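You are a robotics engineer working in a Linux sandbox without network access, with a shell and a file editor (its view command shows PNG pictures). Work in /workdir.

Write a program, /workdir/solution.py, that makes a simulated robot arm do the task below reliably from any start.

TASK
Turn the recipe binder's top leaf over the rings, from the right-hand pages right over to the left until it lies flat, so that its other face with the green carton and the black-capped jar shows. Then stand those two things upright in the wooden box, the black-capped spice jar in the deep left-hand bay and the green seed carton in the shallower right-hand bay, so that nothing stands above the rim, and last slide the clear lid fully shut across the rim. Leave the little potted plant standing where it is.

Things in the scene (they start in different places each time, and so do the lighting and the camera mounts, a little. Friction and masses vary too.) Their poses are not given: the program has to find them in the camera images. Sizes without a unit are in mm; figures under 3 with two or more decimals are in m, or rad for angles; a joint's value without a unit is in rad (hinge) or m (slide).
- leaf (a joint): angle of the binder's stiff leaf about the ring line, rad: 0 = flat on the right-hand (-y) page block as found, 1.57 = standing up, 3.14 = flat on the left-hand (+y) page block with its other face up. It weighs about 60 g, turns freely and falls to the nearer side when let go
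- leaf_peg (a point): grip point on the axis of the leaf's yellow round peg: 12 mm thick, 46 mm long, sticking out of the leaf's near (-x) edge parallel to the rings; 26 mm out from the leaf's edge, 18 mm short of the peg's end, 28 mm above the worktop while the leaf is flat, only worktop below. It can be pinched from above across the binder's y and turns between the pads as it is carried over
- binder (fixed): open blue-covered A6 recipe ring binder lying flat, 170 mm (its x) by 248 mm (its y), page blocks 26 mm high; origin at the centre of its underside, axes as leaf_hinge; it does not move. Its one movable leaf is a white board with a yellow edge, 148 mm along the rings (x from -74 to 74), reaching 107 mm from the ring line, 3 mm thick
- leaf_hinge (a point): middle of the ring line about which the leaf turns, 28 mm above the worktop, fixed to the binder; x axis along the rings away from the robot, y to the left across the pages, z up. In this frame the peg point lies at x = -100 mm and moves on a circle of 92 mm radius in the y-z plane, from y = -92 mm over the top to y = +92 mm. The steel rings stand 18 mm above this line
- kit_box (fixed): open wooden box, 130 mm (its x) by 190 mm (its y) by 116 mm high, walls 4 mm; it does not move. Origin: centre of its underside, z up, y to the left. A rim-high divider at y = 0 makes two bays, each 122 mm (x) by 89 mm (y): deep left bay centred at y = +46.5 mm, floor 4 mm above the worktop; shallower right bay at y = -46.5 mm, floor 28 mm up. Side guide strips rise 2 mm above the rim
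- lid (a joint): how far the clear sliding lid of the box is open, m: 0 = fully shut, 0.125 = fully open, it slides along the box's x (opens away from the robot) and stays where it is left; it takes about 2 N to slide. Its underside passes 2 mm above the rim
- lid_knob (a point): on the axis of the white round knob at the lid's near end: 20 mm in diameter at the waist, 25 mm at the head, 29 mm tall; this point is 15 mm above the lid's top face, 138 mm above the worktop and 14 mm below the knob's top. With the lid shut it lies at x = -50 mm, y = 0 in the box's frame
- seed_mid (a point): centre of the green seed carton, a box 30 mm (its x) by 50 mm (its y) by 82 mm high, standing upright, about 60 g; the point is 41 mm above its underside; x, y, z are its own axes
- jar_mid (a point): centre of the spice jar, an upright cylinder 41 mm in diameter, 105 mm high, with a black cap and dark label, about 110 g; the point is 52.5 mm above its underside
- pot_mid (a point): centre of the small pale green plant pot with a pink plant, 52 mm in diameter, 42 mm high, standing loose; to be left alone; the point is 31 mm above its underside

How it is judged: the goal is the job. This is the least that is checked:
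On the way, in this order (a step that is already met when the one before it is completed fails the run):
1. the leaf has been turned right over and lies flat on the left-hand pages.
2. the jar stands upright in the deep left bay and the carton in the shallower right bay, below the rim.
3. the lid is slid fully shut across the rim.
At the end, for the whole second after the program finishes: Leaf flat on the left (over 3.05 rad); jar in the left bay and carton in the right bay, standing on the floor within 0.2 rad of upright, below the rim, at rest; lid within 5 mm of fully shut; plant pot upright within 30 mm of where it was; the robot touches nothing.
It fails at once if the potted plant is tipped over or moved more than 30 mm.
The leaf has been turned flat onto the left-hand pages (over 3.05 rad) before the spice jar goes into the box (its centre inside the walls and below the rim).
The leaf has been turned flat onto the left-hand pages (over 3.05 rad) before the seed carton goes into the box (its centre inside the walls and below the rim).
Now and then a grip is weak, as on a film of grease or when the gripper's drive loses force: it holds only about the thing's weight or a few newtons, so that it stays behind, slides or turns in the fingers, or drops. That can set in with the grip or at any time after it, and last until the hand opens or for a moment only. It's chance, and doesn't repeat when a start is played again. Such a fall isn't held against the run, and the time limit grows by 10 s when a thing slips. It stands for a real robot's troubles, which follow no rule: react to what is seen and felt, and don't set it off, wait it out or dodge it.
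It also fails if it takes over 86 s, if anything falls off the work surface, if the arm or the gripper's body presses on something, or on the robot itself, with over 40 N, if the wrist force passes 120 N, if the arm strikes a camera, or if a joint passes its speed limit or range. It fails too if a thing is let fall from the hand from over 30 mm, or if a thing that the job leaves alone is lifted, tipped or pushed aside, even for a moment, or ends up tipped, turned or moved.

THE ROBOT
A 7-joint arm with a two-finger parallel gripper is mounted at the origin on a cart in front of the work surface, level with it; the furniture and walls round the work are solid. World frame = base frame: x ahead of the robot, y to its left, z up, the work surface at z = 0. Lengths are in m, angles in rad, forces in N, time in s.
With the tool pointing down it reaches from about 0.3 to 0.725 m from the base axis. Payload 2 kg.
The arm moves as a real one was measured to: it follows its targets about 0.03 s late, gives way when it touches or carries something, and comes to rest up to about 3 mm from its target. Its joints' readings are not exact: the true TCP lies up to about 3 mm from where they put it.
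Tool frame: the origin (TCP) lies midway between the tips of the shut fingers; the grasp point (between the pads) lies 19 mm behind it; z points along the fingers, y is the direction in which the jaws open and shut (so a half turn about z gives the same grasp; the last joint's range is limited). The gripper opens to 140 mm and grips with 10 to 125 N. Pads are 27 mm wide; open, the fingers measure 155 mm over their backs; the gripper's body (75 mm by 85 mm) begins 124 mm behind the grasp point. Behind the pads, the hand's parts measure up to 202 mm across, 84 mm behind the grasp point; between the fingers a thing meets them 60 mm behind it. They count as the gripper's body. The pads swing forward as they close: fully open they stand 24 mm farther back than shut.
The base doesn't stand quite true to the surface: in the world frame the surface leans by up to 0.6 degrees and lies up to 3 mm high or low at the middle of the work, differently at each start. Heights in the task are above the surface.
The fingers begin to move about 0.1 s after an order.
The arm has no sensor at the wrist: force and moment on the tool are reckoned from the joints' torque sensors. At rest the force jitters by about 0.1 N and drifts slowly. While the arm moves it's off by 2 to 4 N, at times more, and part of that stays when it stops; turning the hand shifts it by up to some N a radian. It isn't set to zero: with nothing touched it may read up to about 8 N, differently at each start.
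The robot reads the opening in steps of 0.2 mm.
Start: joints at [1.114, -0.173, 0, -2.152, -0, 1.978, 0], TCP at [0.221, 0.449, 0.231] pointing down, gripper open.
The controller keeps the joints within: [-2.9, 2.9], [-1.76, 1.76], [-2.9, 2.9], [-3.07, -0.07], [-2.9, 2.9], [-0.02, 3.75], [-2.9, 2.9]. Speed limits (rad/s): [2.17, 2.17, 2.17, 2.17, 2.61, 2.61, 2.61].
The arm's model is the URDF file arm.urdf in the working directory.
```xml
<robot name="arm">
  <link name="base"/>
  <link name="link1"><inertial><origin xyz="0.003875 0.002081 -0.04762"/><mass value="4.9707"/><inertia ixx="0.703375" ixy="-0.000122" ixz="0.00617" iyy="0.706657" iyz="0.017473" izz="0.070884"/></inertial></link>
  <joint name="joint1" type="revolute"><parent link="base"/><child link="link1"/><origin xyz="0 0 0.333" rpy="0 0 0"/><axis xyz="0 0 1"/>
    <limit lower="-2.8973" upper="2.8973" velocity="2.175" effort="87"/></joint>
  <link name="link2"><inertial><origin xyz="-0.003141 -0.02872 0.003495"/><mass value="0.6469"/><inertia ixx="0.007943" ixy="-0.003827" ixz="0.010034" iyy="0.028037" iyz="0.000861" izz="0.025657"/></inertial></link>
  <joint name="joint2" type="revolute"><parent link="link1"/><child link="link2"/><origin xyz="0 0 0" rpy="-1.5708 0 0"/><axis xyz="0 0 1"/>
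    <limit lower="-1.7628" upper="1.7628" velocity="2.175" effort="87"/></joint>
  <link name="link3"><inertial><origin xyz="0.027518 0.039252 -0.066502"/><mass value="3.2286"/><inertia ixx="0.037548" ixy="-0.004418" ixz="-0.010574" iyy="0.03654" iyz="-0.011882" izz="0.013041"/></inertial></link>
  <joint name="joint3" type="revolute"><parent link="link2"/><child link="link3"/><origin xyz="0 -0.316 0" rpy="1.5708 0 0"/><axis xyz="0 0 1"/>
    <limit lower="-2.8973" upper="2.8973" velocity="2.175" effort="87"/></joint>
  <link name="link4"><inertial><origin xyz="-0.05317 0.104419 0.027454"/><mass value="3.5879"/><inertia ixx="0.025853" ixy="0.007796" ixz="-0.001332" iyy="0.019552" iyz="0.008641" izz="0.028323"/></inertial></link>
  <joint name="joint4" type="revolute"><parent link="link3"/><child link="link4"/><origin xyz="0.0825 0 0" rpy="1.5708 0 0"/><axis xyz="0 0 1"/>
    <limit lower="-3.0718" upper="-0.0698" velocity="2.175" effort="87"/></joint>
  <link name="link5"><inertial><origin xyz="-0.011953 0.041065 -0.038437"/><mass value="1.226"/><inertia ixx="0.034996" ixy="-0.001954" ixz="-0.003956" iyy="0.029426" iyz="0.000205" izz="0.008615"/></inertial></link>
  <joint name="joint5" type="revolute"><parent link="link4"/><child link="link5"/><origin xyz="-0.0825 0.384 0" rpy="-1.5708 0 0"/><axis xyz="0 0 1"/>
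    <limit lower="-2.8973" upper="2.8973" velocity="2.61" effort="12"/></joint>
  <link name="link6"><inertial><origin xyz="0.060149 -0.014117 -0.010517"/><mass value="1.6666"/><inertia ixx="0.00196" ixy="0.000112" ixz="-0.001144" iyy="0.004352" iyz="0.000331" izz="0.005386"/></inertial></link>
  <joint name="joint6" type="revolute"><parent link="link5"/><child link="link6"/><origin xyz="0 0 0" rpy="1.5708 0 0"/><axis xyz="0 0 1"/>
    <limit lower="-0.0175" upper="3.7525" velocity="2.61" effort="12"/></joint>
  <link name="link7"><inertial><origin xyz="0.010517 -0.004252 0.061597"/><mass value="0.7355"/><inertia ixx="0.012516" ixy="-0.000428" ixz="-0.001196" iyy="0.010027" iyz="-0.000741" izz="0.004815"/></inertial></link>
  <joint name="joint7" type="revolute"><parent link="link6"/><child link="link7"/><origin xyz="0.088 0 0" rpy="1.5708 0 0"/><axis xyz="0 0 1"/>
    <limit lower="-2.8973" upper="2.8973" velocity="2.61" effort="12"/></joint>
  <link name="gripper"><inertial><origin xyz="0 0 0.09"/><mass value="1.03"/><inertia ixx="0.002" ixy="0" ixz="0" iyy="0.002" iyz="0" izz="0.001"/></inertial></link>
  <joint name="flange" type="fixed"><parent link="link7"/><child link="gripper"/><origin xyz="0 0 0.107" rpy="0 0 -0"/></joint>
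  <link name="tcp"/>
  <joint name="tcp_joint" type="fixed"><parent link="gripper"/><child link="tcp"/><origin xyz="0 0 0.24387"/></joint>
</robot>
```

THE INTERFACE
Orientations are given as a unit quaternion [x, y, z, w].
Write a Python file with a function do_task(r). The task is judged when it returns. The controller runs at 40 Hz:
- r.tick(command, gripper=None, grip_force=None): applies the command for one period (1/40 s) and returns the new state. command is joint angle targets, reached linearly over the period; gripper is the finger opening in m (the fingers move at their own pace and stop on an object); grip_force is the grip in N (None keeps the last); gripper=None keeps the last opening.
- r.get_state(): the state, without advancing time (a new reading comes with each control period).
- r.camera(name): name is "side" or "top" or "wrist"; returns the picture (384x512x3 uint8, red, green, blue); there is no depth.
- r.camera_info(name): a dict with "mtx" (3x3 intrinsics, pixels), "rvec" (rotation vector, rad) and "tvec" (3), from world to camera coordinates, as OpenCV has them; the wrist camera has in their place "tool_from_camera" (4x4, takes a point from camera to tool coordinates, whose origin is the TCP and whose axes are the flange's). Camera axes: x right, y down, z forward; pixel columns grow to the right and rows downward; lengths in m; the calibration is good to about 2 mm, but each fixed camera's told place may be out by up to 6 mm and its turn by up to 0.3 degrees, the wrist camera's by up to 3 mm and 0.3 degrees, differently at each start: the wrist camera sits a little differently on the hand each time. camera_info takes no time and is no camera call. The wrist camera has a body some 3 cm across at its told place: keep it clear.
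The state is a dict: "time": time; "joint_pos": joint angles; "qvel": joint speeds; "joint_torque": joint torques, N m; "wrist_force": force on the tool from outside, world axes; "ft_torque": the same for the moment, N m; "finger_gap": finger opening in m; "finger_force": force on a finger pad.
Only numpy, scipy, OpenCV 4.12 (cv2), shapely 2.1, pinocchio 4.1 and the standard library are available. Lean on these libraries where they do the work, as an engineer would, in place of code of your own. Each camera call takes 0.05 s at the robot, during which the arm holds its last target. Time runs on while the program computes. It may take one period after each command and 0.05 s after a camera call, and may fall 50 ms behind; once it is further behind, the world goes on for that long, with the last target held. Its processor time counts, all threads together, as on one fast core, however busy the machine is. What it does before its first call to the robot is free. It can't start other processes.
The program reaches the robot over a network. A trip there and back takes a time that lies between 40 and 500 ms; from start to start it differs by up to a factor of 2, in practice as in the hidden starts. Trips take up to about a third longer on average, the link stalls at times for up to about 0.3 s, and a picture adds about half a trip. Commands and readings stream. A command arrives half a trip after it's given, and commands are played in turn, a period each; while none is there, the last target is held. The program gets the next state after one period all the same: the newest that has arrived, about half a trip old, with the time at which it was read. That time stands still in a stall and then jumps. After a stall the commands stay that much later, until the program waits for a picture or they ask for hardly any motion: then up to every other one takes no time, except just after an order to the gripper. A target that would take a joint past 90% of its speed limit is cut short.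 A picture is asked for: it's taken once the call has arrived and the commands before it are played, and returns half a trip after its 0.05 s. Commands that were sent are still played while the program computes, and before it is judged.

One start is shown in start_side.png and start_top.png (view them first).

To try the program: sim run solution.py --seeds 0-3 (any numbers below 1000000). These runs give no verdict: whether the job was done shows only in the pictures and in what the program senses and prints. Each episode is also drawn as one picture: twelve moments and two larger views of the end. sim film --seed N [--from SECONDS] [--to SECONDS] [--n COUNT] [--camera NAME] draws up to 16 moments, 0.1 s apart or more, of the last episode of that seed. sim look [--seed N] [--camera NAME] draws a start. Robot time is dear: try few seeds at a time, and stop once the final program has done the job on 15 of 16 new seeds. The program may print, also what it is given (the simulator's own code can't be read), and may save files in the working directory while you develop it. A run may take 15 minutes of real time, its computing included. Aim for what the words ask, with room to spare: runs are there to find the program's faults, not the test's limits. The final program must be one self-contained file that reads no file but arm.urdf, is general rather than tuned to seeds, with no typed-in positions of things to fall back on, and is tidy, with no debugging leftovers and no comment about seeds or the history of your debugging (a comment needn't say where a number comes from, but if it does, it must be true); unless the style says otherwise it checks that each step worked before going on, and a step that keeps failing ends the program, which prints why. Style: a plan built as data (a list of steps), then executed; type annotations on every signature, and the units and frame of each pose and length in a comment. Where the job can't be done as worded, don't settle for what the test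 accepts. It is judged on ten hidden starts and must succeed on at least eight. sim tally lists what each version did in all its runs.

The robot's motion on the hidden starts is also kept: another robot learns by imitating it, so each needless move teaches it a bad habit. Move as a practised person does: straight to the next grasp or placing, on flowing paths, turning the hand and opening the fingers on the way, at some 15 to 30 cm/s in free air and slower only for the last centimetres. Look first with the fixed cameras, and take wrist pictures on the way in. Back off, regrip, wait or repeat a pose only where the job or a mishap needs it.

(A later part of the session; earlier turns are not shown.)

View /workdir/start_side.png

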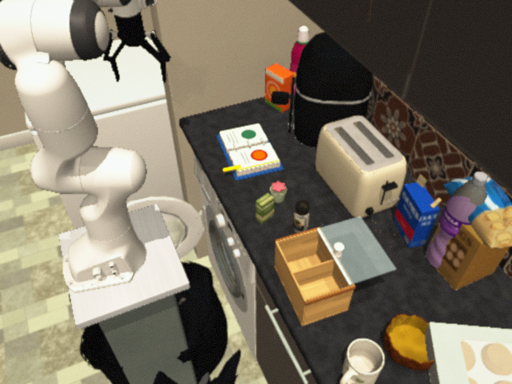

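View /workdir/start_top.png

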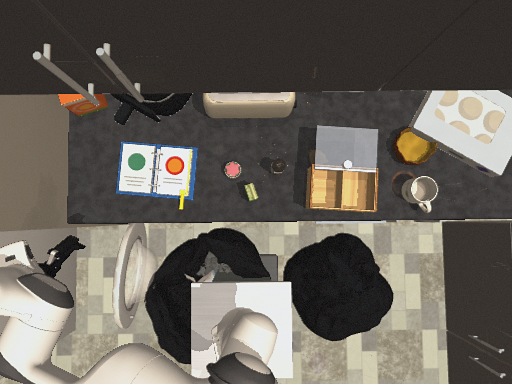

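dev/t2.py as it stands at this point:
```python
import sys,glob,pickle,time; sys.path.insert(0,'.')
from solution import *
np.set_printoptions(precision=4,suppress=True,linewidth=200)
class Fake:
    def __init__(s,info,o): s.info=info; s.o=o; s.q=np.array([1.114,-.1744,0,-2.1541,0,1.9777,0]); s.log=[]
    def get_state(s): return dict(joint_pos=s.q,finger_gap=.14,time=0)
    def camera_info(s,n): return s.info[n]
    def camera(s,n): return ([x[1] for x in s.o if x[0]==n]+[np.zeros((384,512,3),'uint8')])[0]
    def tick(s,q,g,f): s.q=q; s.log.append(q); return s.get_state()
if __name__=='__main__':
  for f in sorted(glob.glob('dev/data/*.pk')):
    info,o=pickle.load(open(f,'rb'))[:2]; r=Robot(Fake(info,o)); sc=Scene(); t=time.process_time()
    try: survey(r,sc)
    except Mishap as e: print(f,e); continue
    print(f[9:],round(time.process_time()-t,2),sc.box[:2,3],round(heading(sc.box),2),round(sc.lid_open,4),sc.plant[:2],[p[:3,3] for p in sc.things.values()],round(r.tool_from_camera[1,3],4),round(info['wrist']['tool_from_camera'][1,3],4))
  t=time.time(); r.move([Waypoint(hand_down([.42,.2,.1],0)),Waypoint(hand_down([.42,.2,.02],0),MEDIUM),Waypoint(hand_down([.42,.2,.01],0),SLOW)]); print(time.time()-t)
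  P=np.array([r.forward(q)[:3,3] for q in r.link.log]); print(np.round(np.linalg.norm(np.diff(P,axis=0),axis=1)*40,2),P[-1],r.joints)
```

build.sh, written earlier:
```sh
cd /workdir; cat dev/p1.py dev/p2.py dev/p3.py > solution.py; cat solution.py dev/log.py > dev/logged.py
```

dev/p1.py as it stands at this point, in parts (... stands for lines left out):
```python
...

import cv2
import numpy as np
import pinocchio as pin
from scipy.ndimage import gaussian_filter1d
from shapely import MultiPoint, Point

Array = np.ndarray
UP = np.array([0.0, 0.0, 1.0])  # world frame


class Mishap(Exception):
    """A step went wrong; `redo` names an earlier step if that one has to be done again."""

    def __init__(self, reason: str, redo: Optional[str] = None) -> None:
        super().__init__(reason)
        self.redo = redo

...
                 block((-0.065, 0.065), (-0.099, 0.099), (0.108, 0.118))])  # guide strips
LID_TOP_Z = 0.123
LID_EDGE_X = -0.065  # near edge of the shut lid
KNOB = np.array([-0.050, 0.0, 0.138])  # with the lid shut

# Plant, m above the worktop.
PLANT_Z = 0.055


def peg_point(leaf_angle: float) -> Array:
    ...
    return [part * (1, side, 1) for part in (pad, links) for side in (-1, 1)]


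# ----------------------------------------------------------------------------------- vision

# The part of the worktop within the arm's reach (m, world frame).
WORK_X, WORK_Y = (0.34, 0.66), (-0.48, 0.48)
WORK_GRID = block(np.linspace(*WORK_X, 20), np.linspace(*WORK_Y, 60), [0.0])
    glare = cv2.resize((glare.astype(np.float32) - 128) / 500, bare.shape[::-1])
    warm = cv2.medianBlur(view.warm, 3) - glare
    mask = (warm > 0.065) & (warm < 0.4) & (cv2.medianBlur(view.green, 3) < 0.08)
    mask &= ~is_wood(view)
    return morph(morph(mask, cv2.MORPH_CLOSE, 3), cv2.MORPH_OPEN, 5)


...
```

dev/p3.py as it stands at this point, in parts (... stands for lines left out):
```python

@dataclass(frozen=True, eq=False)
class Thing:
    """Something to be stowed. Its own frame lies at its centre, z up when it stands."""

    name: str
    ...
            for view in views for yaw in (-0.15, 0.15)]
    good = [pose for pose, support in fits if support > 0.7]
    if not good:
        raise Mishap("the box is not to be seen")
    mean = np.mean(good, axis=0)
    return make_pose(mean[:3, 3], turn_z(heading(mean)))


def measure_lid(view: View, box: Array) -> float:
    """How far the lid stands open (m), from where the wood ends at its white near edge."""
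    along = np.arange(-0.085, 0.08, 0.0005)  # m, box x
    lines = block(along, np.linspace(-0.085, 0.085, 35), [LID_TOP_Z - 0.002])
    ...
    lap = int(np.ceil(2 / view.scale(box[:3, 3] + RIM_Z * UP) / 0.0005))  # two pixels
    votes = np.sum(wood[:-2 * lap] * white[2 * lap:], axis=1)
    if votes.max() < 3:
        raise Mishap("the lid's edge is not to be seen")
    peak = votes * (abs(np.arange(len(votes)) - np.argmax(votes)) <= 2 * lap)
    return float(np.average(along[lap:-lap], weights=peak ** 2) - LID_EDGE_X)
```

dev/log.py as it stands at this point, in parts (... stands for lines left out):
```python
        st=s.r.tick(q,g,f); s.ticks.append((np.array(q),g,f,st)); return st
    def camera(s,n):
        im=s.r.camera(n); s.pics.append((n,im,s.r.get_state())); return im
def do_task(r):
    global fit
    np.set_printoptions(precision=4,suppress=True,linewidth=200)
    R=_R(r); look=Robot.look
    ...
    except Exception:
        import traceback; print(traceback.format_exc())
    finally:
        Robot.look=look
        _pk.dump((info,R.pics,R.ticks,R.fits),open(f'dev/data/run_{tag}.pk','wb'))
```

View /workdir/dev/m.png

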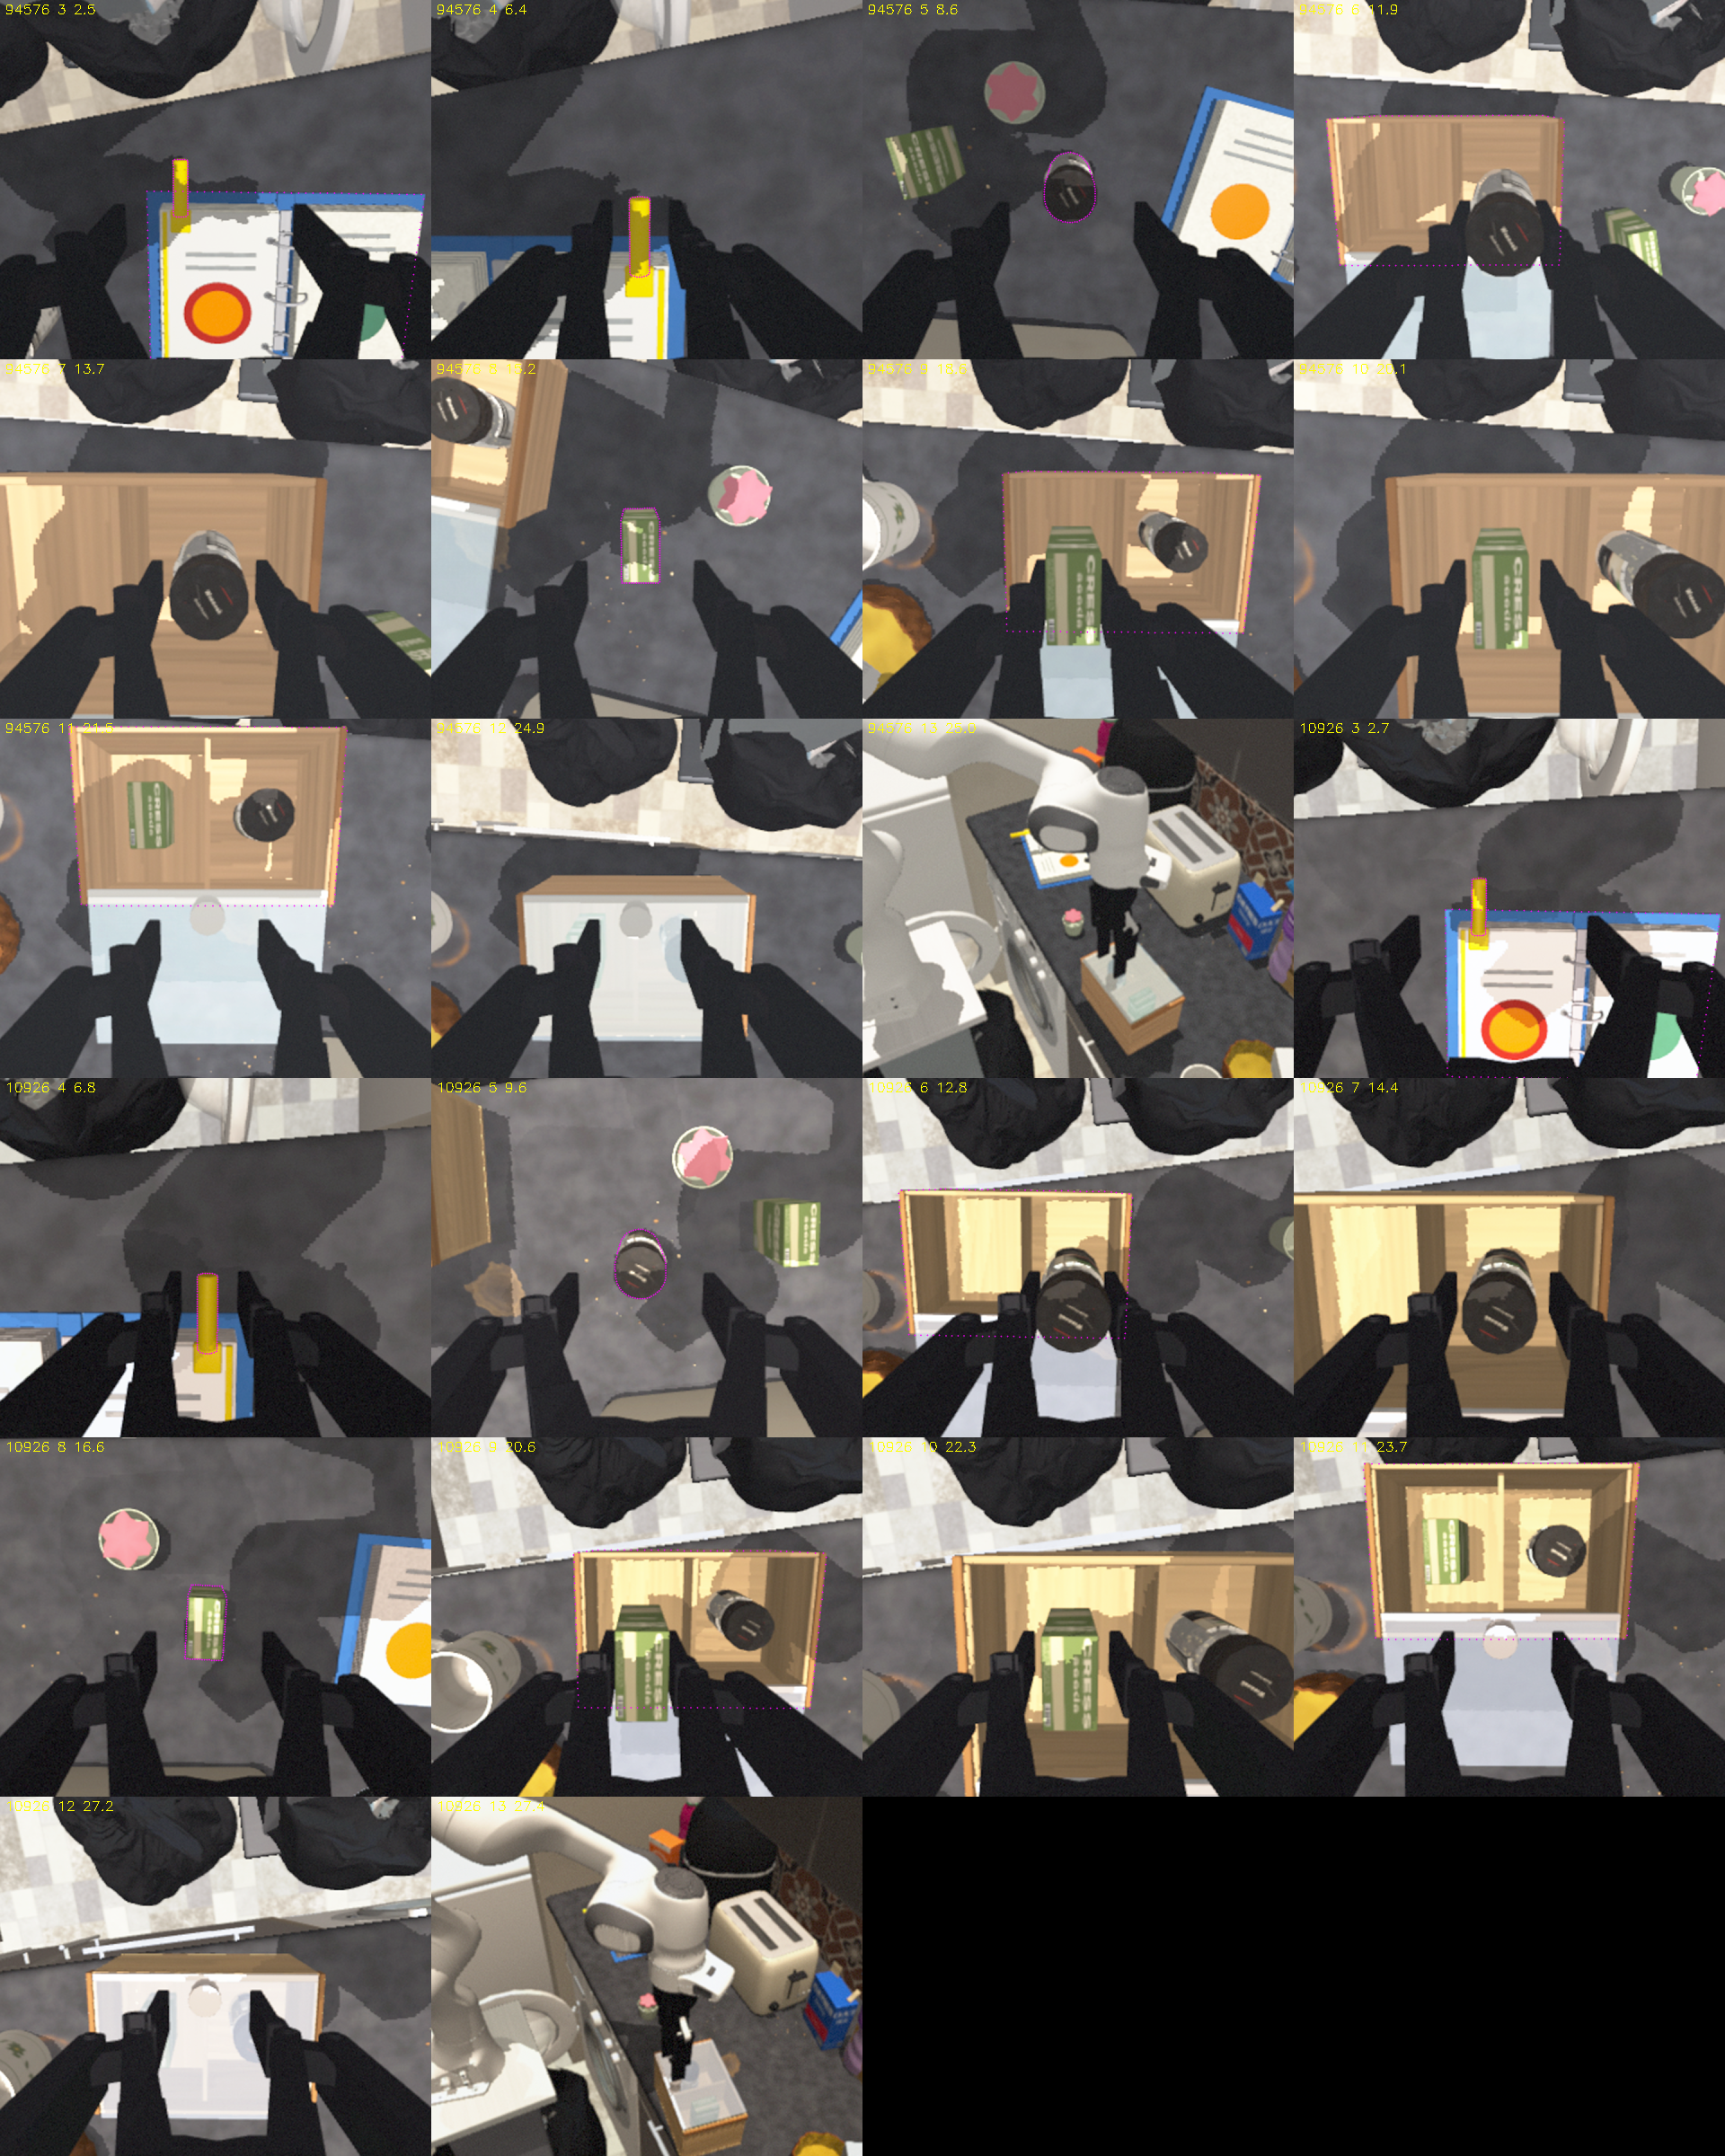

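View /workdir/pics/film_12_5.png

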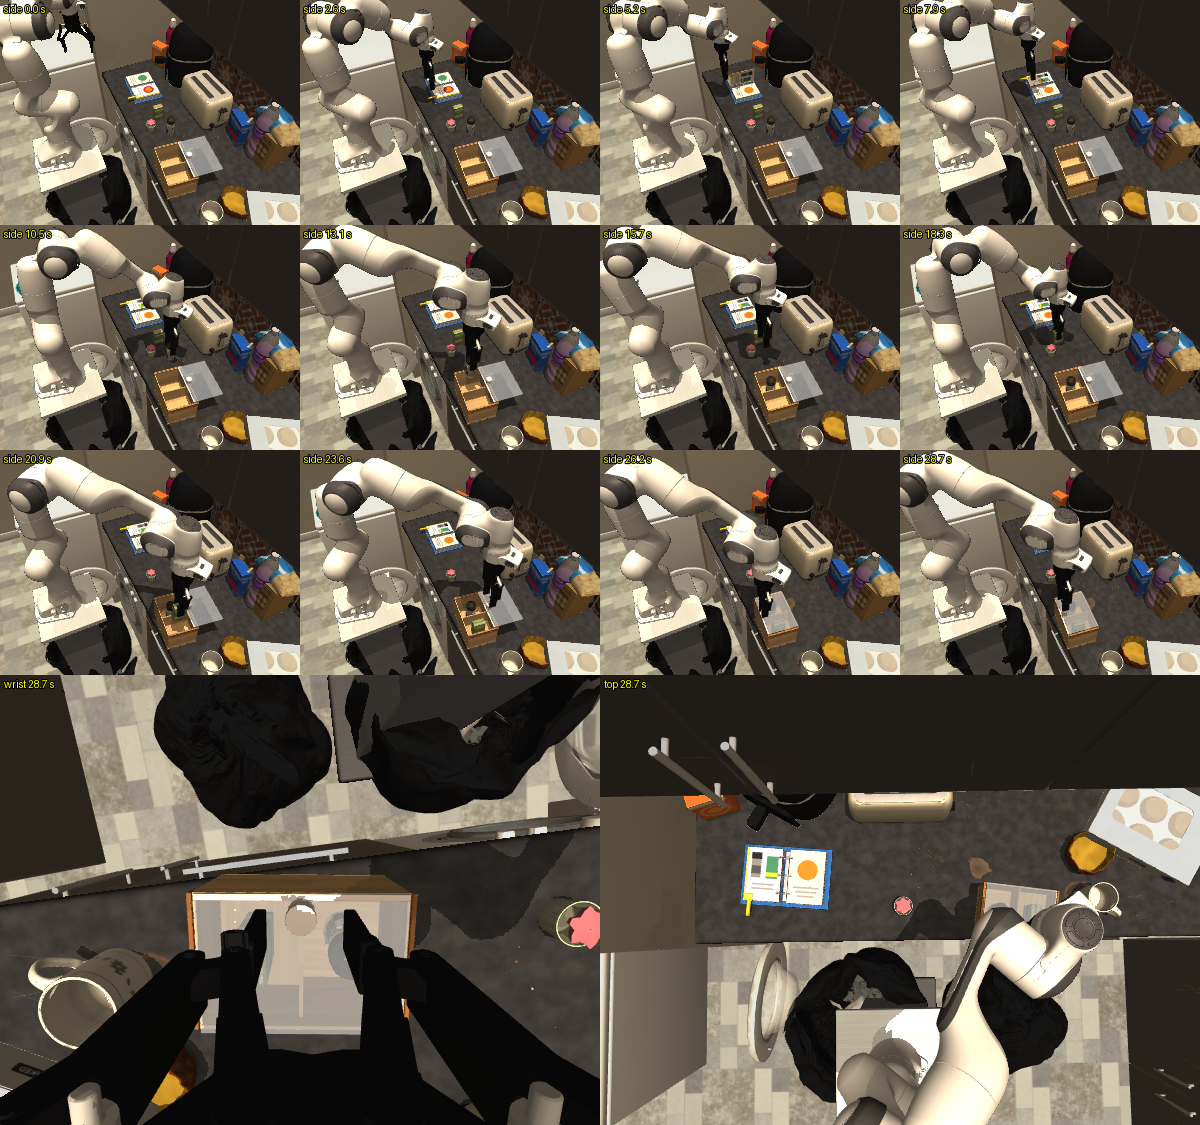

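```bash
cd /workdir; python3 - <<'E'
s=open('dev/p1.py').read()
a=s.index('class Mishap'); b=s.index('# ------',a)
s=s[:a]+'class Mishap(Exception):\n    """A step went wrong, for the reason given."""\n\n\n'+s[b:]
s=s.replace("mask &= ~is_wood(view)\n","mask &= ~is_wood(view) & (view.value < 235)\n")
s=s.replace("import pinocchio as pin\nfrom scipy.ndimage import gaussian_filter1d\nfrom shapely import MultiPoint, Point\n","import pinocchio as pin\nimport shapely\nfrom scipy.ndimage import gaussian_filter1d\n")
s=s.replace('''# Plant, m above the worktop.
PLANT_Z = 0.055
''','''WALLS = ([block((x - 0.002, x + 0.002), (-0.095, 0.095), (0.0, RIM_Z)) for x in (-0.063, 0.063)]
         + [block((-0.065, 0.065), y, (0.0, 0.118))
            for y in ((-0.099, -0.091), (-0.002, 0.002), (0.091, 0.099))])

# Potted plant, m from the middle of its underside.
FLOWER_Z = 0.055
PLANT = turned_shape([(0.030, 0.0), (0.030, 0.065)])
''').replace("# with the lid shut\n\n","# with the lid shut\nLID = block((LID_EDGE_X, 0.065), (-0.095, 0.095), (0.118, LID_TOP_Z))  # shut\n")
open('dev/p1.py','w').write(s)
E
cat > dev/p3.py <<'E'


# ------------------------------------------------------------------------------------ scene

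# Slack of a fit: x, y, z (m) and turns about them (rad), world axes.
SLIDING = (0.02, 0.02, 0.0, 0.0, 0.0, 0.2)
SLIDING_AND_HEIGHT = (0.02, 0.02, 0.004, 0.0, 0.0, 0.05)
BOX_IN_SIGHT = 0.035  # m, box x beyond which the open lid covers the box's outline
BINDER_IN_SIGHT = -0.04  # m, binder x beyond which the hand covers the binder's outline


@dataclass(frozen=True, eq=False)
class Thing:
    """Something to be stowed. Its own frame lies at its centre, z up when it stands."""

    name: str
    colour: Colour
    shape: Array  # m, own frame
    size: tuple[float, float, float]  # m along its own x, y, z
    is_round: bool
    bay: Array  # middle of its bay's floor, m, box frame


JAR = Thing("jar", is_jar, turned_shape([(0.0205, -0.0525), (0.0205, 0.025), (0.0187, 0.0525)]),
            (0.041, 0.041, 0.105), True, np.array([0.0, 0.0465, 0.004]))
CARTON = Thing("carton", is_carton, block((-0.015, 0.015), (-0.025, 0.025), (-0.041, 0.041)),
               (0.030, 0.050, 0.082), False, np.array([0.0, -0.0465, 0.028]))
THINGS = (JAR, CARTON)


@dataclass
class Scene:
    """What the cameras have shown so far. Poses are in m, world frame."""

    binder: Array = field(init=False)
    box: Array = field(init=False)
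    plant: Array = field(init=False)
    lid_open: float = field(init=False)  # m along the box's x
    things: dict[Thing, Array] = field(default_factory=dict)  # without any whose pose is in doubt
    surveyed: bool = False
    leaf_turned: bool = False

    def bay_owner(self, point: Array) -> Optional[Thing]:
        """The thing over whose bay a world point (m) lies, if any."""
        local = unapply(self.box, point)
        return next((t for t in THINGS if np.all(abs(local - t.bay)[:2] < (0.061, 0.0465))), None)

    def floor_z(self, point: Array) -> float:
        """World z (m) of the worktop or the bay's floor under a world point (m)."""
        owner = self.bay_owner(point)
        if owner is not None:
            return float(self.box[2, 3] + owner.bay[2])
        to_box, to_binder = (np.linalg.norm(point - p[:3, 3]) for p in (self.box, self.binder))
        return float(np.average([self.box[2, 3], self.binder[2, 3]], weights=[to_binder, to_box]))

    def is_stowed(self, thing: Thing) -> bool:
        pose = self.things.get(thing)
        return pose is not None and pose[2, 2] > 0.99 and self.bay_owner(pose[:3, 3]) is thing

    def clearance(self, points: Array, but: Thing) -> float:
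        """Least distance (m) from world points (m) to all that stands about, `but` one thing."""
        bodies = [apply(self.box, wall) for wall in WALLS]
        bodies += [apply(self.box, LID + (self.lid_open, 0, 0)), apply(self.plant, PLANT),
                   apply(self.box, KNOB + (self.lid_open, 0, 0) + turned_shape([(0.013, 0.014)])),
                   apply(self.binder, COVER + HINGE_Z * UP)]
        bodies += [apply(pose, t.shape) for t, pose in self.things.items() if t is not but]
        spots = shapely.points(points[:, :2])
        return min(np.hypot(shapely.distance(shapely.multipoints(body[:, :2]).convex_hull, spots),
                            np.maximum(points[:, 2] - body[:, 2].max(), 0)).min()
                   for body in bodies)


def find_binder(top: View) -> Array:
    """The binder's pose, from its blue cover."""
    blobs = find_blobs(top, morph(is_blue(top), cv2.MORPH_CLOSE, 9), 0.0)
    cover = best_blob(blobs, 0.248, 0.170, "binder")
    guess = make_pose(cover.centre, turn_z(fold(cover.direction + np.pi / 2)))
    return fit(top, is_blue, COVER, guess, SLIDING)[0]


def find_peg(view: View, binder: Array, leaf_angle: float) -> Optional[Array]:
    """How far (m, world axes) the peg lies from its place at `leaf_angle` (rad), if it is there."""
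    guess = binder @ make_pose(peg_point(leaf_angle), np.eye(3))
    pose, support = fit(view, is_yellow, PEG, guess, (0.01, 0.01, 0, 0, 0, 0), x_max=0.015)
    offset = pose[:3, 3] - guess[:3, 3]
    return offset if support > 0.6 and np.linalg.norm(offset) < 0.01 else None


def find_box(views: Sequence[View]) -> Array:
    """The box's pose, fitted where a box would cover the most wood in all the views."""
    spots = block(np.arange(*WORK_X, 0.01), np.arange(*WORK_Y, 0.01), [0.0])
    inside = block((-0.055, -0.01, 0.035), (-0.085, -0.03, 0.03, 0.085), (0.01, 0.11))  # box frame
    wood = sum(sample(view.mask(is_wood), view.project(spots[:, None] + inside)).mean(axis=1)
               for view in views)
    centre = spots[wood >= 0.95 * wood.max()].mean(axis=0)
    fits = [fit(view, is_wood, BOX, make_pose(centre, turn_z(yaw)), SLIDING, BOX_IN_SIGHT)
            for view in views for yaw in (-0.15, 0.15)]
    good = [pose for pose, support in fits if support > 0.7]
    if not good:
        raise Mishap("the box is not to be seen")
    mean = np.mean(good, axis=0)
    return make_pose(mean[:3, 3], turn_z(heading(mean)))


def measure_lid(view: View, box: Array) -> float:
    """How far the lid stands open (m), from where the wood ends at its white near edge."""
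    stride = 0.0005  # m
    along = np.arange(-0.085, 0.08, stride)  # m, box x
    lines = block(along, np.linspace(-0.085, 0.085, 35), [LID_TOP_Z - 0.004])
    pixels = view.project(apply(box, lines)).reshape(len(along), -1, 2)
    white, wood = (sample(view.mask(colour) * view.clear, pixels) for colour in (is_white, is_wood))
    lap = int(np.ceil(2 / view.scale(box[:3, 3] + RIM_Z * UP) / stride))  # two pixels
    votes = np.sum(wood[:-2 * lap] * white[2 * lap:], axis=1)
    if votes.max() < 3:
        raise Mishap("the lid's edge is not to be seen")
    peak = votes * (abs(np.arange(len(votes)) - np.argmax(votes)) <= 2 * lap)
    return float(np.average(along[lap:-lap], weights=peak ** 2) - LID_EDGE_X)


def find_thing(thing: Thing, views: Sequence[View], scene: Scene, may_lie: bool) -> Array:
    """The thing's pose: sought in the first view, which is from above, and judged in all."""
    above = views[0]
    mask = above.mask(thing.colour) * above.clear > 0
    for body in (apply(scene.binder, COVER), apply(scene.plant, PLANT)):
        mask &= ~above.silhouette(body)
    if thing is not CARTON:
        mask &= ~morph(above.mask(is_carton), cv2.MORPH_DILATE, 3)
    # The ways it can rest, each with its longer level side along the world's x.
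    rests = [turn_z(np.pi / 2)]
    if may_lie:
        rolls = [0.0] if thing.is_round else [0.0, np.pi / 2]
        rests += [pin.exp3(np.array([0, np.pi / 2, 0])) @ turn_z(roll) for roll in rolls]
    best, best_score = None, 0.45
    for rest in rests:
        tall = abs(rest[2]) @ thing.size
        for blob in find_blobs(above, mask, 0.6 * tall):
            if blob.width < 0.02 or blob.length > 0.2:
                continue
            for twist in (0.0, -0.5, 0.5, np.pi / 2) if may_lie else (0.0,):
                pose = make_pose(blob.centre, turn_z(blob.direction + twist) @ rest)
                pose = at_height(pose, scene.floor_z(blob.centre) + tall / 2)
                pose = fit(above, thing.colour, thing.shape, pose, SLIDING)[0]
                fits = [fit(view, thing.colour, thing.shape, pose, SLIDING) for view in views]
                covered = above.silhouette(apply(fits[0][0], thing.shape))
                score = np.mean([s for _, s in fits]) * mask[covered].sum() / max(covered.sum(), 1)
                if score > best_score:
                    best, best_score = fits[0][0], score
    if best is None:
        raise Mishap(f"the {thing.name} is not to be seen at rest on the worktop or in a bay")
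    return best


def confirm_thing(thing: Thing, view: View, scene: Scene, expected: Array) -> None:
    """Note the thing's exact pose, which has to be near the pose `expected`."""
    scene.things.pop(thing, None)
    pose, support = fit(view, thing.colour, thing.shape, expected, SLIDING)
    if support < 0.5:
        raise Mishap(f"the {thing.name} is not where it should be")
    scene.things[thing] = pose


# ------------------------------------------------------------------------------------ steps

LIGHT_GRIP, FIRM_GRIP = 15.0, 30.0  # N
GRIP_DEPTH = 0.045  # m from a thing's top down to the fingertips
OVER_THINGS_Z = 0.135  # m, world z at which the fingertips pass over all that stands about
OVER_BOX_Z = 0.170  # m, world z at which they pass over the box and its knob


def fly_to(robot: Robot, goal: Array, gap: float, clear_z: float) -> None:
    """Rise to world z = `clear_z` (m) and sweep on to a tool pose, opening to `gap` (m)."""
    way = [Waypoint(goal, gap=gap)]
    if robot.target()[2, 3] < clear_z - 0.005:
        way.insert(0, Waypoint(at_height(robot.target(), clear_z), rounding=0.045))
    robot.move(way)


def take_hold(robot: Robot, name: str, width: float, force: float) -> Watch:
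    """Grip something `width` m thick with `force` N; returns a watch that fires if it is lost."""
    gap = robot.grip(force)
    if abs(gap - width) > 0.007:
        robot.release(width + 0.02)
        raise Mishap(f"the fingers shut to {1000 * gap:.0f} mm, not on the {name}")
    return lambda state: state["finger_gap"] < gap - 0.007


def pushed(robot: Robot, direction: Array, force: float) -> Watch:
    """A watch that fires once the force along a world direction has risen by `force` N."""
    resting = np.array(robot.state["wrist_force"])
    return lambda state: (state["wrist_force"] - resting) @ direction > force


def survey(robot: Robot, scene: Scene) -> None:
    """Find everything with the fixed cameras."""
    top, side = robot.look("top"), robot.look("side")
    scene.binder = find_binder(top)
    scene.box = find_box([top, side])
    scene.lid_open = measure_lid(top, scene.box)
    robot.centre_wrist_camera()
    flower = best_blob(find_blobs(top, is_pink(top), FLOWER_Z), 0.04, 0.04, "plant")
    scene.plant = make_pose(flower.centre - FLOWER_Z * UP, np.eye(3))
    scene.things = {t: find_thing(t, [top, side], scene, may_lie=False) for t in THINGS}
    scene.surveyed = True


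def over_binder(scene: Scene, point: Array) -> Array:
    """Tool pose with the TCP at a point (m, binder frame) and the jaws across the rings."""
    return hand_down(apply(scene.binder, point), heading(scene.binder))


def turn_leaf(robot: Robot, scene: Scene) -> None:
    """Pinch the peg and carry it round the ring line."""
    def pinch(leaf_angle: float) -> Array:
        """Tool pose at a leaf angle (rad); the peg rolls a little towards the tips on its way."""
        depth = 0.017 - 0.003 * np.sin(leaf_angle)  # m from the peg's axis down to the tips
        return over_binder(scene, peg_point(leaf_angle) - (0.002, 0.0, depth))

    fly_to(robot, over_binder(scene, peg_point(0.0) + (0.005, 0.02, 0.08)), 0.08, 0.1)
    view = robot.look("wrist")
    scene.binder = fit(view, is_blue, COVER, scene.binder, SLIDING_AND_HEIGHT, BINDER_IN_SIGHT)[0]
    offset = find_peg(view, scene.binder, 0.0)
    if offset is None:
        raise Mishap("the peg is not to be seen on the right")
    scene.binder[:3, 3] += offset
    robot.move([Waypoint(raised(pinch(0.0), 0.035), MEDIUM, gap=0.04), Waypoint(pinch(0.0), 0.1)])
    lost = take_hold(robot, "peg", 0.012, LIGHT_GRIP)
    angles = np.linspace(0.0, np.pi - 0.02, 25)[1:]
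    held = robot.move([Waypoint(pinch(a), 0.18 if a < 2.9 else 0.08) for a in angles], lost)
    robot.release(0.032)
    if not held:
        raise Mishap("the peg slipped from the fingers")
    scene.leaf_turned = find_peg(robot.look("wrist"), scene.binder, np.pi) is not None
    if not scene.leaf_turned:
        raise Mishap("the leaf does not lie flat on the left")


def review_leaf(robot: Robot, scene: Scene) -> None:
    """See which way the leaf has fallen."""
    fly_to(robot, over_binder(scene, np.array([PEG_X, -0.03, 0.15])), 0.08, 0.15)
    scene.leaf_turned = find_peg(robot.look("wrist"), scene.binder, np.pi) is not None


def choose_grasp(thing: Thing, scene: Scene) -> tuple[Array, float]:
    """Tool pose for taking the standing thing from above, and its width (m) between the pads."""
    pose = scene.things[thing]
    tips = pose[:3, 3] + (thing.size[2] / 2 - GRIP_DEPTH) * UP
    if thing.is_round:
        options = [(heading(scene.box) + turn, thing.size[0])
                   for turn in (0.0, 0.5, -0.5, 1.0, -1.0, np.pi / 2)]
    else:
        options = [(fold(heading(pose) + np.pi / 2), thing.size[0]),
                   (fold(heading(pose)), thing.size[1])]
    for margin in (0.008, 0.001):  # m
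        for yaw, width in options:
            hand = hand_down(tips, yaw)
            if scene.clearance(apply(hand, hand_points(width + 0.02)), thing) > margin:
                return hand, width
    raise Mishap(f"there is no room for the fingers round the {thing.name}")


def stow(thing: Thing, robot: Robot, scene: Scene) -> None:
    """Take the thing from above and stand it in its bay."""
    hang = thing.size[2] - GRIP_DEPTH  # m from the fingertips down to its underside

    def placing() -> Array:
        """Tool pose with the thing on the floor, midway between the near wall and the lid."""
        x = (-0.061 + min(LID_EDGE_X + scene.lid_open, 0.061)) / 2  # m, box frame
        return hand_down(apply(scene.box, thing.bay + (x, 0.0, hang)), heading(scene.box))

    hand, width = choose_grasp(thing, scene)
    from_box = scene.bay_owner(robot.target()[:3, 3]) is not None
    fly_to(robot, at_height(hand, OVER_THINGS_Z + 0.01), width + 0.035,
           OVER_BOX_Z if from_box else OVER_THINGS_Z)
    confirm_thing(thing, robot.look("wrist"), scene, scene.things[thing])
    hand, width = choose_grasp(thing, scene)
    robot.move([Waypoint(raised(hand, GRIP_DEPTH + 0.005), MEDIUM, gap=width + 0.02),
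                Waypoint(hand, MEDIUM)])
    in_hand = np.linalg.inv(hand) @ scene.things.pop(thing)  # its pose in the tool frame
    lost = take_hold(robot, thing.name, width, FIRM_GRIP)

    carry_z = RIM_Z + 0.03 + hang  # m, world z of the TCP
    if not robot.move([Waypoint(at_height(hand, carry_z), rounding=0.06),
                       Waypoint(at_height(placing(), carry_z))], lost):
        raise Mishap(f"the {thing.name} slipped from the fingers")
    view = robot.look("wrist")
    view.hide(apply(robot.tool() @ in_hand, 1.1 * thing.shape))
    box, support = fit(view, is_wood, BOX, scene.box, SLIDING_AND_HEIGHT, BOX_IN_SIGHT)
    if support > 0.5:
        scene.box = box

    landed = pushed(robot, UP, 8.0)
    robot.move([Waypoint(at_height(placing(), carry_z - 0.025), MEDIUM),
                Waypoint(raised(placing(), 0.014), 0.2), Waypoint(raised(placing(), -0.005), SLOW)],
               lambda state: landed(state) or lost(state))
    if lost(robot.state):
        raise Mishap(f"the {thing.name} slipped from the fingers")
    robot.release(width + 0.016)
    expected = at_height(robot.tool() @ in_hand, scene.floor_z(placing()[:3, 3]) + thing.size[2] / 2)
    confirm_thing(thing, robot.look("wrist"), scene, expected)


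def review_thing(thing: Thing, robot: Robot, scene: Scene) -> None:
    """Look down on the worktop and the bays to see what has become of the thing."""
    y = unapply(scene.box, robot.target()[:3, 3])[1]  # m, box frame
    lookout = np.array([apply(scene.box, (0.06, 0, 0))[0], robot.target()[1, 3], 0.2])
    fly_to(robot, hand_down(lookout, heading(robot.target())), 0.14, OVER_BOX_Z)
    robot.release(0.14)
    scene.things[thing] = find_thing(thing, [robot.look("wrist")], scene, may_lie=True)


def at_knob(scene: Scene, opening: float) -> Array:
    """Tool pose for holding the knob with the lid `opening` m open."""
    return hand_down(apply(scene.box, KNOB + (opening, 0.0, -0.003)), heading(scene.box))


def shut_lid(robot: Robot, scene: Scene) -> None:
    """Make sure that both things stand in their bays, then draw the lid up to its stop."""
    fly_to(robot, raised(at_knob(scene, scene.lid_open), 0.042), 0.055, OVER_BOX_Z)
    view = robot.look("wrist")
    scene.lid_open = measure_lid(view, scene.box)
    if scene.lid_open > 0.09:
        for thing in THINGS:
            confirm_thing(thing, view, scene, scene.things[thing])
    robot.move([Waypoint(at_knob(scene, scene.lid_open), 0.12)])
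    lost = take_hold(robot, "knob", 0.024, LIGHT_GRIP)
    stopped = pushed(robot, scene.box[:3, 0], 13.0)
    way = [Waypoint(at_knob(scene, -0.012), SLOW)]
    if scene.lid_open > 0.01:
        way.insert(0, Waypoint(at_knob(scene, 0.006), MEDIUM))
    robot.move(way, lambda state: stopped(state) or lost(state))
    robot.release(0.05)
    robot.move([Waypoint(raised(robot.target(), 0.05))])
    review_lid(robot, scene)


def review_lid(robot: Robot, scene: Scene) -> None:
    """See how far the lid stands open."""
    scene.lid_open = measure_lid(robot.look("wrist"), scene.box)


# ------------------------------------------------------------------------------------- plan

Action = Callable[[Robot, Scene], None]


@dataclass(frozen=True)
class Step:
    name: str
    act: Action  # ends by observing its outcome
    done: Callable[[Scene], bool]
    review: Optional[Action] = None  # looks afresh before another try


PLAN = [
    Step("survey the worktop", survey, lambda scene: scene.surveyed),
    Step("turn the leaf", turn_leaf, lambda scene: scene.leaf_turned, review_leaf),
    Step("stow the jar", partial(stow, JAR), lambda scene: scene.is_stowed(JAR),
         partial(review_thing, JAR)),
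    Step("stow the carton", partial(stow, CARTON), lambda scene: scene.is_stowed(CARTON),
         partial(review_thing, CARTON)),
    Step("shut the lid", shut_lid, lambda scene: scene.lid_open < 0.002),  # m
]
TRIES = 4


def execute(plan: Sequence[Step], robot: Robot, scene: Scene) -> bool:
    """Work on the first step that is not done, until all are or one has used up its tries."""
    tries = dict.fromkeys(plan, 0)
    while step := next((s for s in plan if not s.done(scene)), None):
        tries[step] += 1
        try:
            if tries[step] > 1 and step.review is not None:
                step.review(robot, scene)
            if not step.done(scene):
                step.act(robot, scene)
            if not step.done(scene):
                raise Mishap("the camera shows that it is not done")
            print(f"{robot.state['time']:5.1f} s  {step.name}: done")
        except Mishap as mishap:
            print(f"{robot.state['time']:5.1f} s  {step.name}: {mishap}")
            if tries[step] >= TRIES:
                print(f"Giving up after {TRIES} tries to {step.name}: {mishap}.")
                return False
    return True


def do_task(r: Any) -> None:
    if execute(PLAN, Robot(r), Scene()):
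        print("The job is done.")
E
python3 - <<'E'
s=open('/workdir/dev/p1.py').read()
s=s.replace('''

# ----------------------------------------------------------------------------------- vision''','''

def hand_points(gap: float) -> Array:
    """Points over the fingers and the gripper's body (m, tool frame) at an opening of `gap` m."""
    half = gap / 2
    side = np.vstack([
        block((-0.0135, 0.0, 0.0135), (half, half + 0.004, half + 0.008), (-0.04, -0.02, 0.0)),
        block((-0.0135, 0.0135), half + np.linspace(0, 0.013, 4), [-0.06]),
        block((-0.02, 0.02), half + np.linspace(0, 0.03, 8), [-0.08]),
        block((-0.02, 0.02), np.linspace(0, half / 2 + 0.06, 4), [-0.11]),
        block((-0.04, 0.04), np.linspace(0, 0.07, 4), (-0.14, -0.18, -0.22))])
    return np.vstack([side, side * (1, -1, 1)])


# ----------------------------------------------------------------------------------- vision''')
open('/workdir/dev/p1.py','w').write(s)
s=open('/workdir/dev/log.py').read()
s=s.replace("def do_task(r):\n    global fit","_ml=measure_lid\ndef measure_lid(v,b):\n    x=_ml(v,b); print('   lid',round(x,4)); return x\ndef do_task(r):\n    global fit")
s=s.replace("        Robot.look=look\n","        Robot.look=look\n        print('   supports',[(f[0],f[2][3:6],round(f[-1],2)) for f in R.fits if f[0]>2 and sum(g[0]==f[0] for g in R.fits)<5])\n")
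open('/workdir/dev/log.py','w').write(s)
E
sh dev/build.sh; python3 dev/t2.py | cut -c1-170; sim run dev/logged.py --seeds 1-4
```

```text
run_10926.pk 0.14 [ 0.4107 -0.3325] -0.14 0.1071 [[ 1.      0.      0.      0.4327]
 [ 0.      1.      0.     -0.0335]] [array([ 0.5148, -0.0981,  0.0525]), array([0.5048, 0.0317, 0.041 ])] 0.0033 0.0032
run_94576.pk 0.09 [ 0.4373 -0.2956] 0.06 0.1197 [[ 1.      0.      0.      0.4375]
 [ 0.      1.      0.     -0.0296]] [array([0.5108, 0.0231, 0.0525]), array([ 0.5006, -0.1026,  0.041 ])] 0.0032 0.0032
snap_1604.pk 0.1 [ 0.4192 -0.3287] -0.03 0.1152 [[ 1.      0.      0.      0.5073]
 [ 0.      1.      0.     -0.1031]] [array([0.5001, 0.0278, 0.0525]), array([ 0.4174, -0.024 ,  0.041 ])] 0.0032 0.0032
snap_16866.pk 0.09 [ 0.4358 -0.3058] -0.14 0.1113 [[1.     0.     0.     0.5128]
 [0.     1.     0.     0.0264]] [array([ 0.4358, -0.0341,  0.0525]), array([ 0.5132, -0.109 ,  0.041 ])] 0.0032 0.0032
snap_25379.pk 0.1 [ 0.4268 -0.3449] 0.1 0.1154 [[ 1.      0.      0.      0.4348]
 [ 0.      1.      0.     -0.0268]] [array([ 0.5111, -0.0979,  0.0525]), array([0.5123, 0.0211, 0.041 ])] 0.0032 0.0032
snap_2717.pk 0.12 [ 0.4406 -0.3383] -0.05 0.1096 [[1.     0.     0.     0.5078]
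 [0.     1.     0.     0.0276]] [array([ 0.4277, -0.0443,  0.0525]), array([ 0.4993, -0.102 ,  0.041 ])] 0.0032 0.0032
snap_73862.pk 0.09 [ 0.4132 -0.2937] -0.11 0.1169 [[ 1.      0.      0.      0.4215]
 [ 0.      1.      0.     -0.0417]] [array([0.4986, 0.0347, 0.0525]), array([ 0.4927, -0.1178,  0.041 ])] 0.0032 0.0032
snap_90912.pk 0.08 [ 0.4187 -0.2978] 0.1 0.1242 [[ 1.      0.      0.      0.5048]
 [ 0.      1.      0.     -0.1073]] [array([0.5143, 0.031 , 0.0525]), array([ 0.4295, -0.0433,  0.041 ])] 0.0032 0.0032
snap_9876.pk 0.1 [ 0.4359 -0.2923] 0.12 0.1136 [[1.     0.     0.     0.5167]
 [0.     1.     0.     0.0255]] [array([ 0.5212, -0.0937,  0.0525]), array([ 0.4348, -0.0354,  0.041 ])] 0.0032 0.0032
survey_10926.pk 0.13 [ 0.4105 -0.3324] -0.14 0.1072 [[ 1.      0.      0.      0.4327]
 [ 0.      1.      0.     -0.0335]] [array([ 0.5152, -0.0985,  0.0525]), array([0.5048, 0.0317, 0.041 ])] 0.0033 0.0032
survey_94576.pk 0.09 [ 0.4373 -0.2956] 0.06 0.1197 [[ 1.      0.      0.      0.4375]
 [ 0.      1.      0.     -0.0296]] [array([0.5113, 0.0232, 0.0525]), array([ 0.5002, -0.1026,  0.041 ])] 0.0032 0.0032
0.01276540756225586
[0.   0.01 0.02 0.03 0.05 0.07 0.09 0.11 0.13 0.15 0.17 0.19 0.2  0.22 0.23 0.24 0.24 0.24 0.24 0.24 0.24 0.24 0.24 0.24 0.24 0.24 0.24 0.24 0.24 0.24 0.24 0.24 0.24 0.24
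 0.24 0.24 0.24 0.24 0.24 0.24 0.24 0.24 0.24 0.24 0.24 0.24 0.24 0.24 0.24 0.24 0.24 0.24 0.24 0.24 0.24 0.23 0.22 0.21 0.19 0.18 0.16 0.15 0.15 0.15 0.15 0.15 0.15 0.15
 0.15 0.15 0.15 0.14 0.14 0.12 0.1  0.08 0.06 0.05 0.04 0.04 0.04 0.04 0.04 0.04 0.04 0.03 0.02 0.01 0.01 0.   0.  ] [0.42 0.2  0.01] [ 0.5652  0.068  -0.1191 -2.5152  0.
seed 1: ran (3.89 s)
  peaks (forces smoothed over 0.04 s; joint_speed as a share of its limit): {'wrist_N': 1.99, 'joint_speed': 0.18}
  printed:
    tag 1604
       lid 0.1151
      0.5 s  survey the worktop: done
    Traceback (most recent call last):
      File "/workdir/dev/logged.py", line 946, in do_task
        try: _do(R)
             ~~~^^^
      File "/workdir/dev/logged.py", line 918, in do_task
        if execute(PLAN, Robot(r), Scene()):
           ~~~~~~~^^^^^^^^^^^^^^^^^^^^^^^^^
      File "/workdir/dev/logged.py", line 905, in execute
        step.act(robot, scene)
        ~~~~~~~~^^^^^^^^^^^^^^
      File "/workdir/dev/logged.py", line 751, in turn_leaf
        offset = find_peg(view, scene.binder, 0.0)
      File "/workdir/dev/logged.py", line 614, in find_peg
        pose, support = fit(view, is_yellow, PEG, guess, (0.01, 0.01, 0, 0, 0, 0), x_max=0.015)
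                        ~~~^^^^^^^^^^^^^^^^^^^^^^^^^^^^^^^^^^^^^^^^^^^^^^^^^^^^^^^^^^^^^^^^^^^^
    TypeError: fit() got an unexpected keyword argument 'x_max'
    
       supports [(3, 'blu', 0.94)]
seed 2: ran (3.81 s)
  peaks (forces smoothed over 0.04 s; joint_speed as a share of its limit): {'wrist_N': 1.83, 'joint_speed': 0.2}
  printed:
    tag 16866
       lid 0.1112
      0.4 s  survey the worktop: done
    Traceback (most recent call last):
      File "/workdir/dev/logged.py", line 946, in do_task
        try: _do(R)
             ~~~^^^
      File "/workdir/dev/logged.py", line 918, in do_task
        if execute(PLAN, Robot(r), Scene()):
           ~~~~~~~^^^^^^^^^^^^^^^^^^^^^^^^^
      File "/workdir/dev/logged.py", line 905, in execute
        step.act(robot, scene)
        ~~~~~~~~^^^^^^^^^^^^^^
      File "/workdir/dev/logged.py", line 751, in turn_leaf
        offset = find_peg(view, scene.binder, 0.0)
      File "/workdir/dev/logged.py", line 614, in find_peg
        pose, support = fit(view, is_yellow, PEG, guess, (0.01, 0.01, 0, 0, 0, 0), x_max=0.015)
                        ~~~^^^^^^^^^^^^^^^^^^^^^^^^^^^^^^^^^^^^^^^^^^^^^^^^^^^^^^^^^^^^^^^^^^^^
    TypeError: fit() got an unexpected keyword argument 'x_max'
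    
       supports [(3, 'blu', 0.93)]
seed 3: ran (4.03 s)
  peaks (forces smoothed over 0.04 s; joint_speed as a share of its limit): {'wrist_N': 1.92, 'joint_speed': 0.22}
  printed:
    tag 11819
       lid 0.1182
      0.6 s  survey the worktop: done
    Traceback (most recent call last):
      File "/workdir/dev/logged.py", line 946, in do_task
        try: _do(R)
             ~~~^^^
      File "/workdir/dev/logged.py", line 918, in do_task
        if execute(PLAN, Robot(r), Scene()):
           ~~~~~~~^^^^^^^^^^^^^^^^^^^^^^^^^
      File "/workdir/dev/logged.py", line 905, in execute
        step.act(robot, scene)
        ~~~~~~~~^^^^^^^^^^^^^^
      File "/workdir/dev/logged.py", line 751, in turn_leaf
        offset = find_peg(view, scene.binder, 0.0)
      File "/workdir/dev/logged.py", line 614, in find_peg
        pose, support = fit(view, is_yellow, PEG, guess, (0.01, 0.01, 0, 0, 0, 0), x_max=0.015)
                        ~~~^^^^^^^^^^^^^^^^^^^^^^^^^^^^^^^^^^^^^^^^^^^^^^^^^^^^^^^^^^^^^^^^^^^^
    TypeError: fit() got an unexpected keyword argument 'x_max'
    
       supports [(3, 'blu', 0.93)]
seed 4: ran (4.07 s, 0.12 s of it while the program computed)
  peaks (forces smoothed over 0.04 s; joint_speed as a share of its limit): {'wrist_N': 1.81, 'joint_speed': 0.2}
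  printed:
    tag 88062
       lid 0.1183
      0.6 s  survey the worktop: done
    Traceback (most recent call last):
      File "/workdir/dev/logged.py", line 946, in do_task
        try: _do(R)
             ~~~^^^
      File "/workdir/dev/logged.py", line 918, in do_task
        if execute(PLAN, Robot(r), Scene()):
           ~~~~~~~^^^^^^^^^^^^^^^^^^^^^^^^^
      File "/workdir/dev/logged.py", line 905, in execute
        step.act(robot, scene)
        ~~~~~~~~^^^^^^^^^^^^^^
      File "/workdir/dev/logged.py", line 751, in turn_leaf
        offset = find_peg(view, scene.binder, 0.0)
      File "/workdir/dev/logged.py", line 614, in find_peg
        pose, support = fit(view, is_yellow, PEG, guess, (0.01, 0.01, 0, 0, 0, 0), x_max=0.015)
                        ~~~^^^^^^^^^^^^^^^^^^^^^^^^^^^^^^^^^^^^^^^^^^^^^^^^^^^^^^^^^^^^^^^^^^^^
    TypeError: fit() got an unexpected keyword argument 'x_max'
    
       supports [(3, 'blu', 0.93)]
seed 1 drawn, picture: /workdir/pics/film_16_1.png
seed 2 drawn, picture: /workdir/pics/film_16_2.png
seed 3 drawn, picture: /workdir/pics/film_16_3.png
seed 4 drawn, picture: /workdir/pics/film_16_4.png
4 run
```

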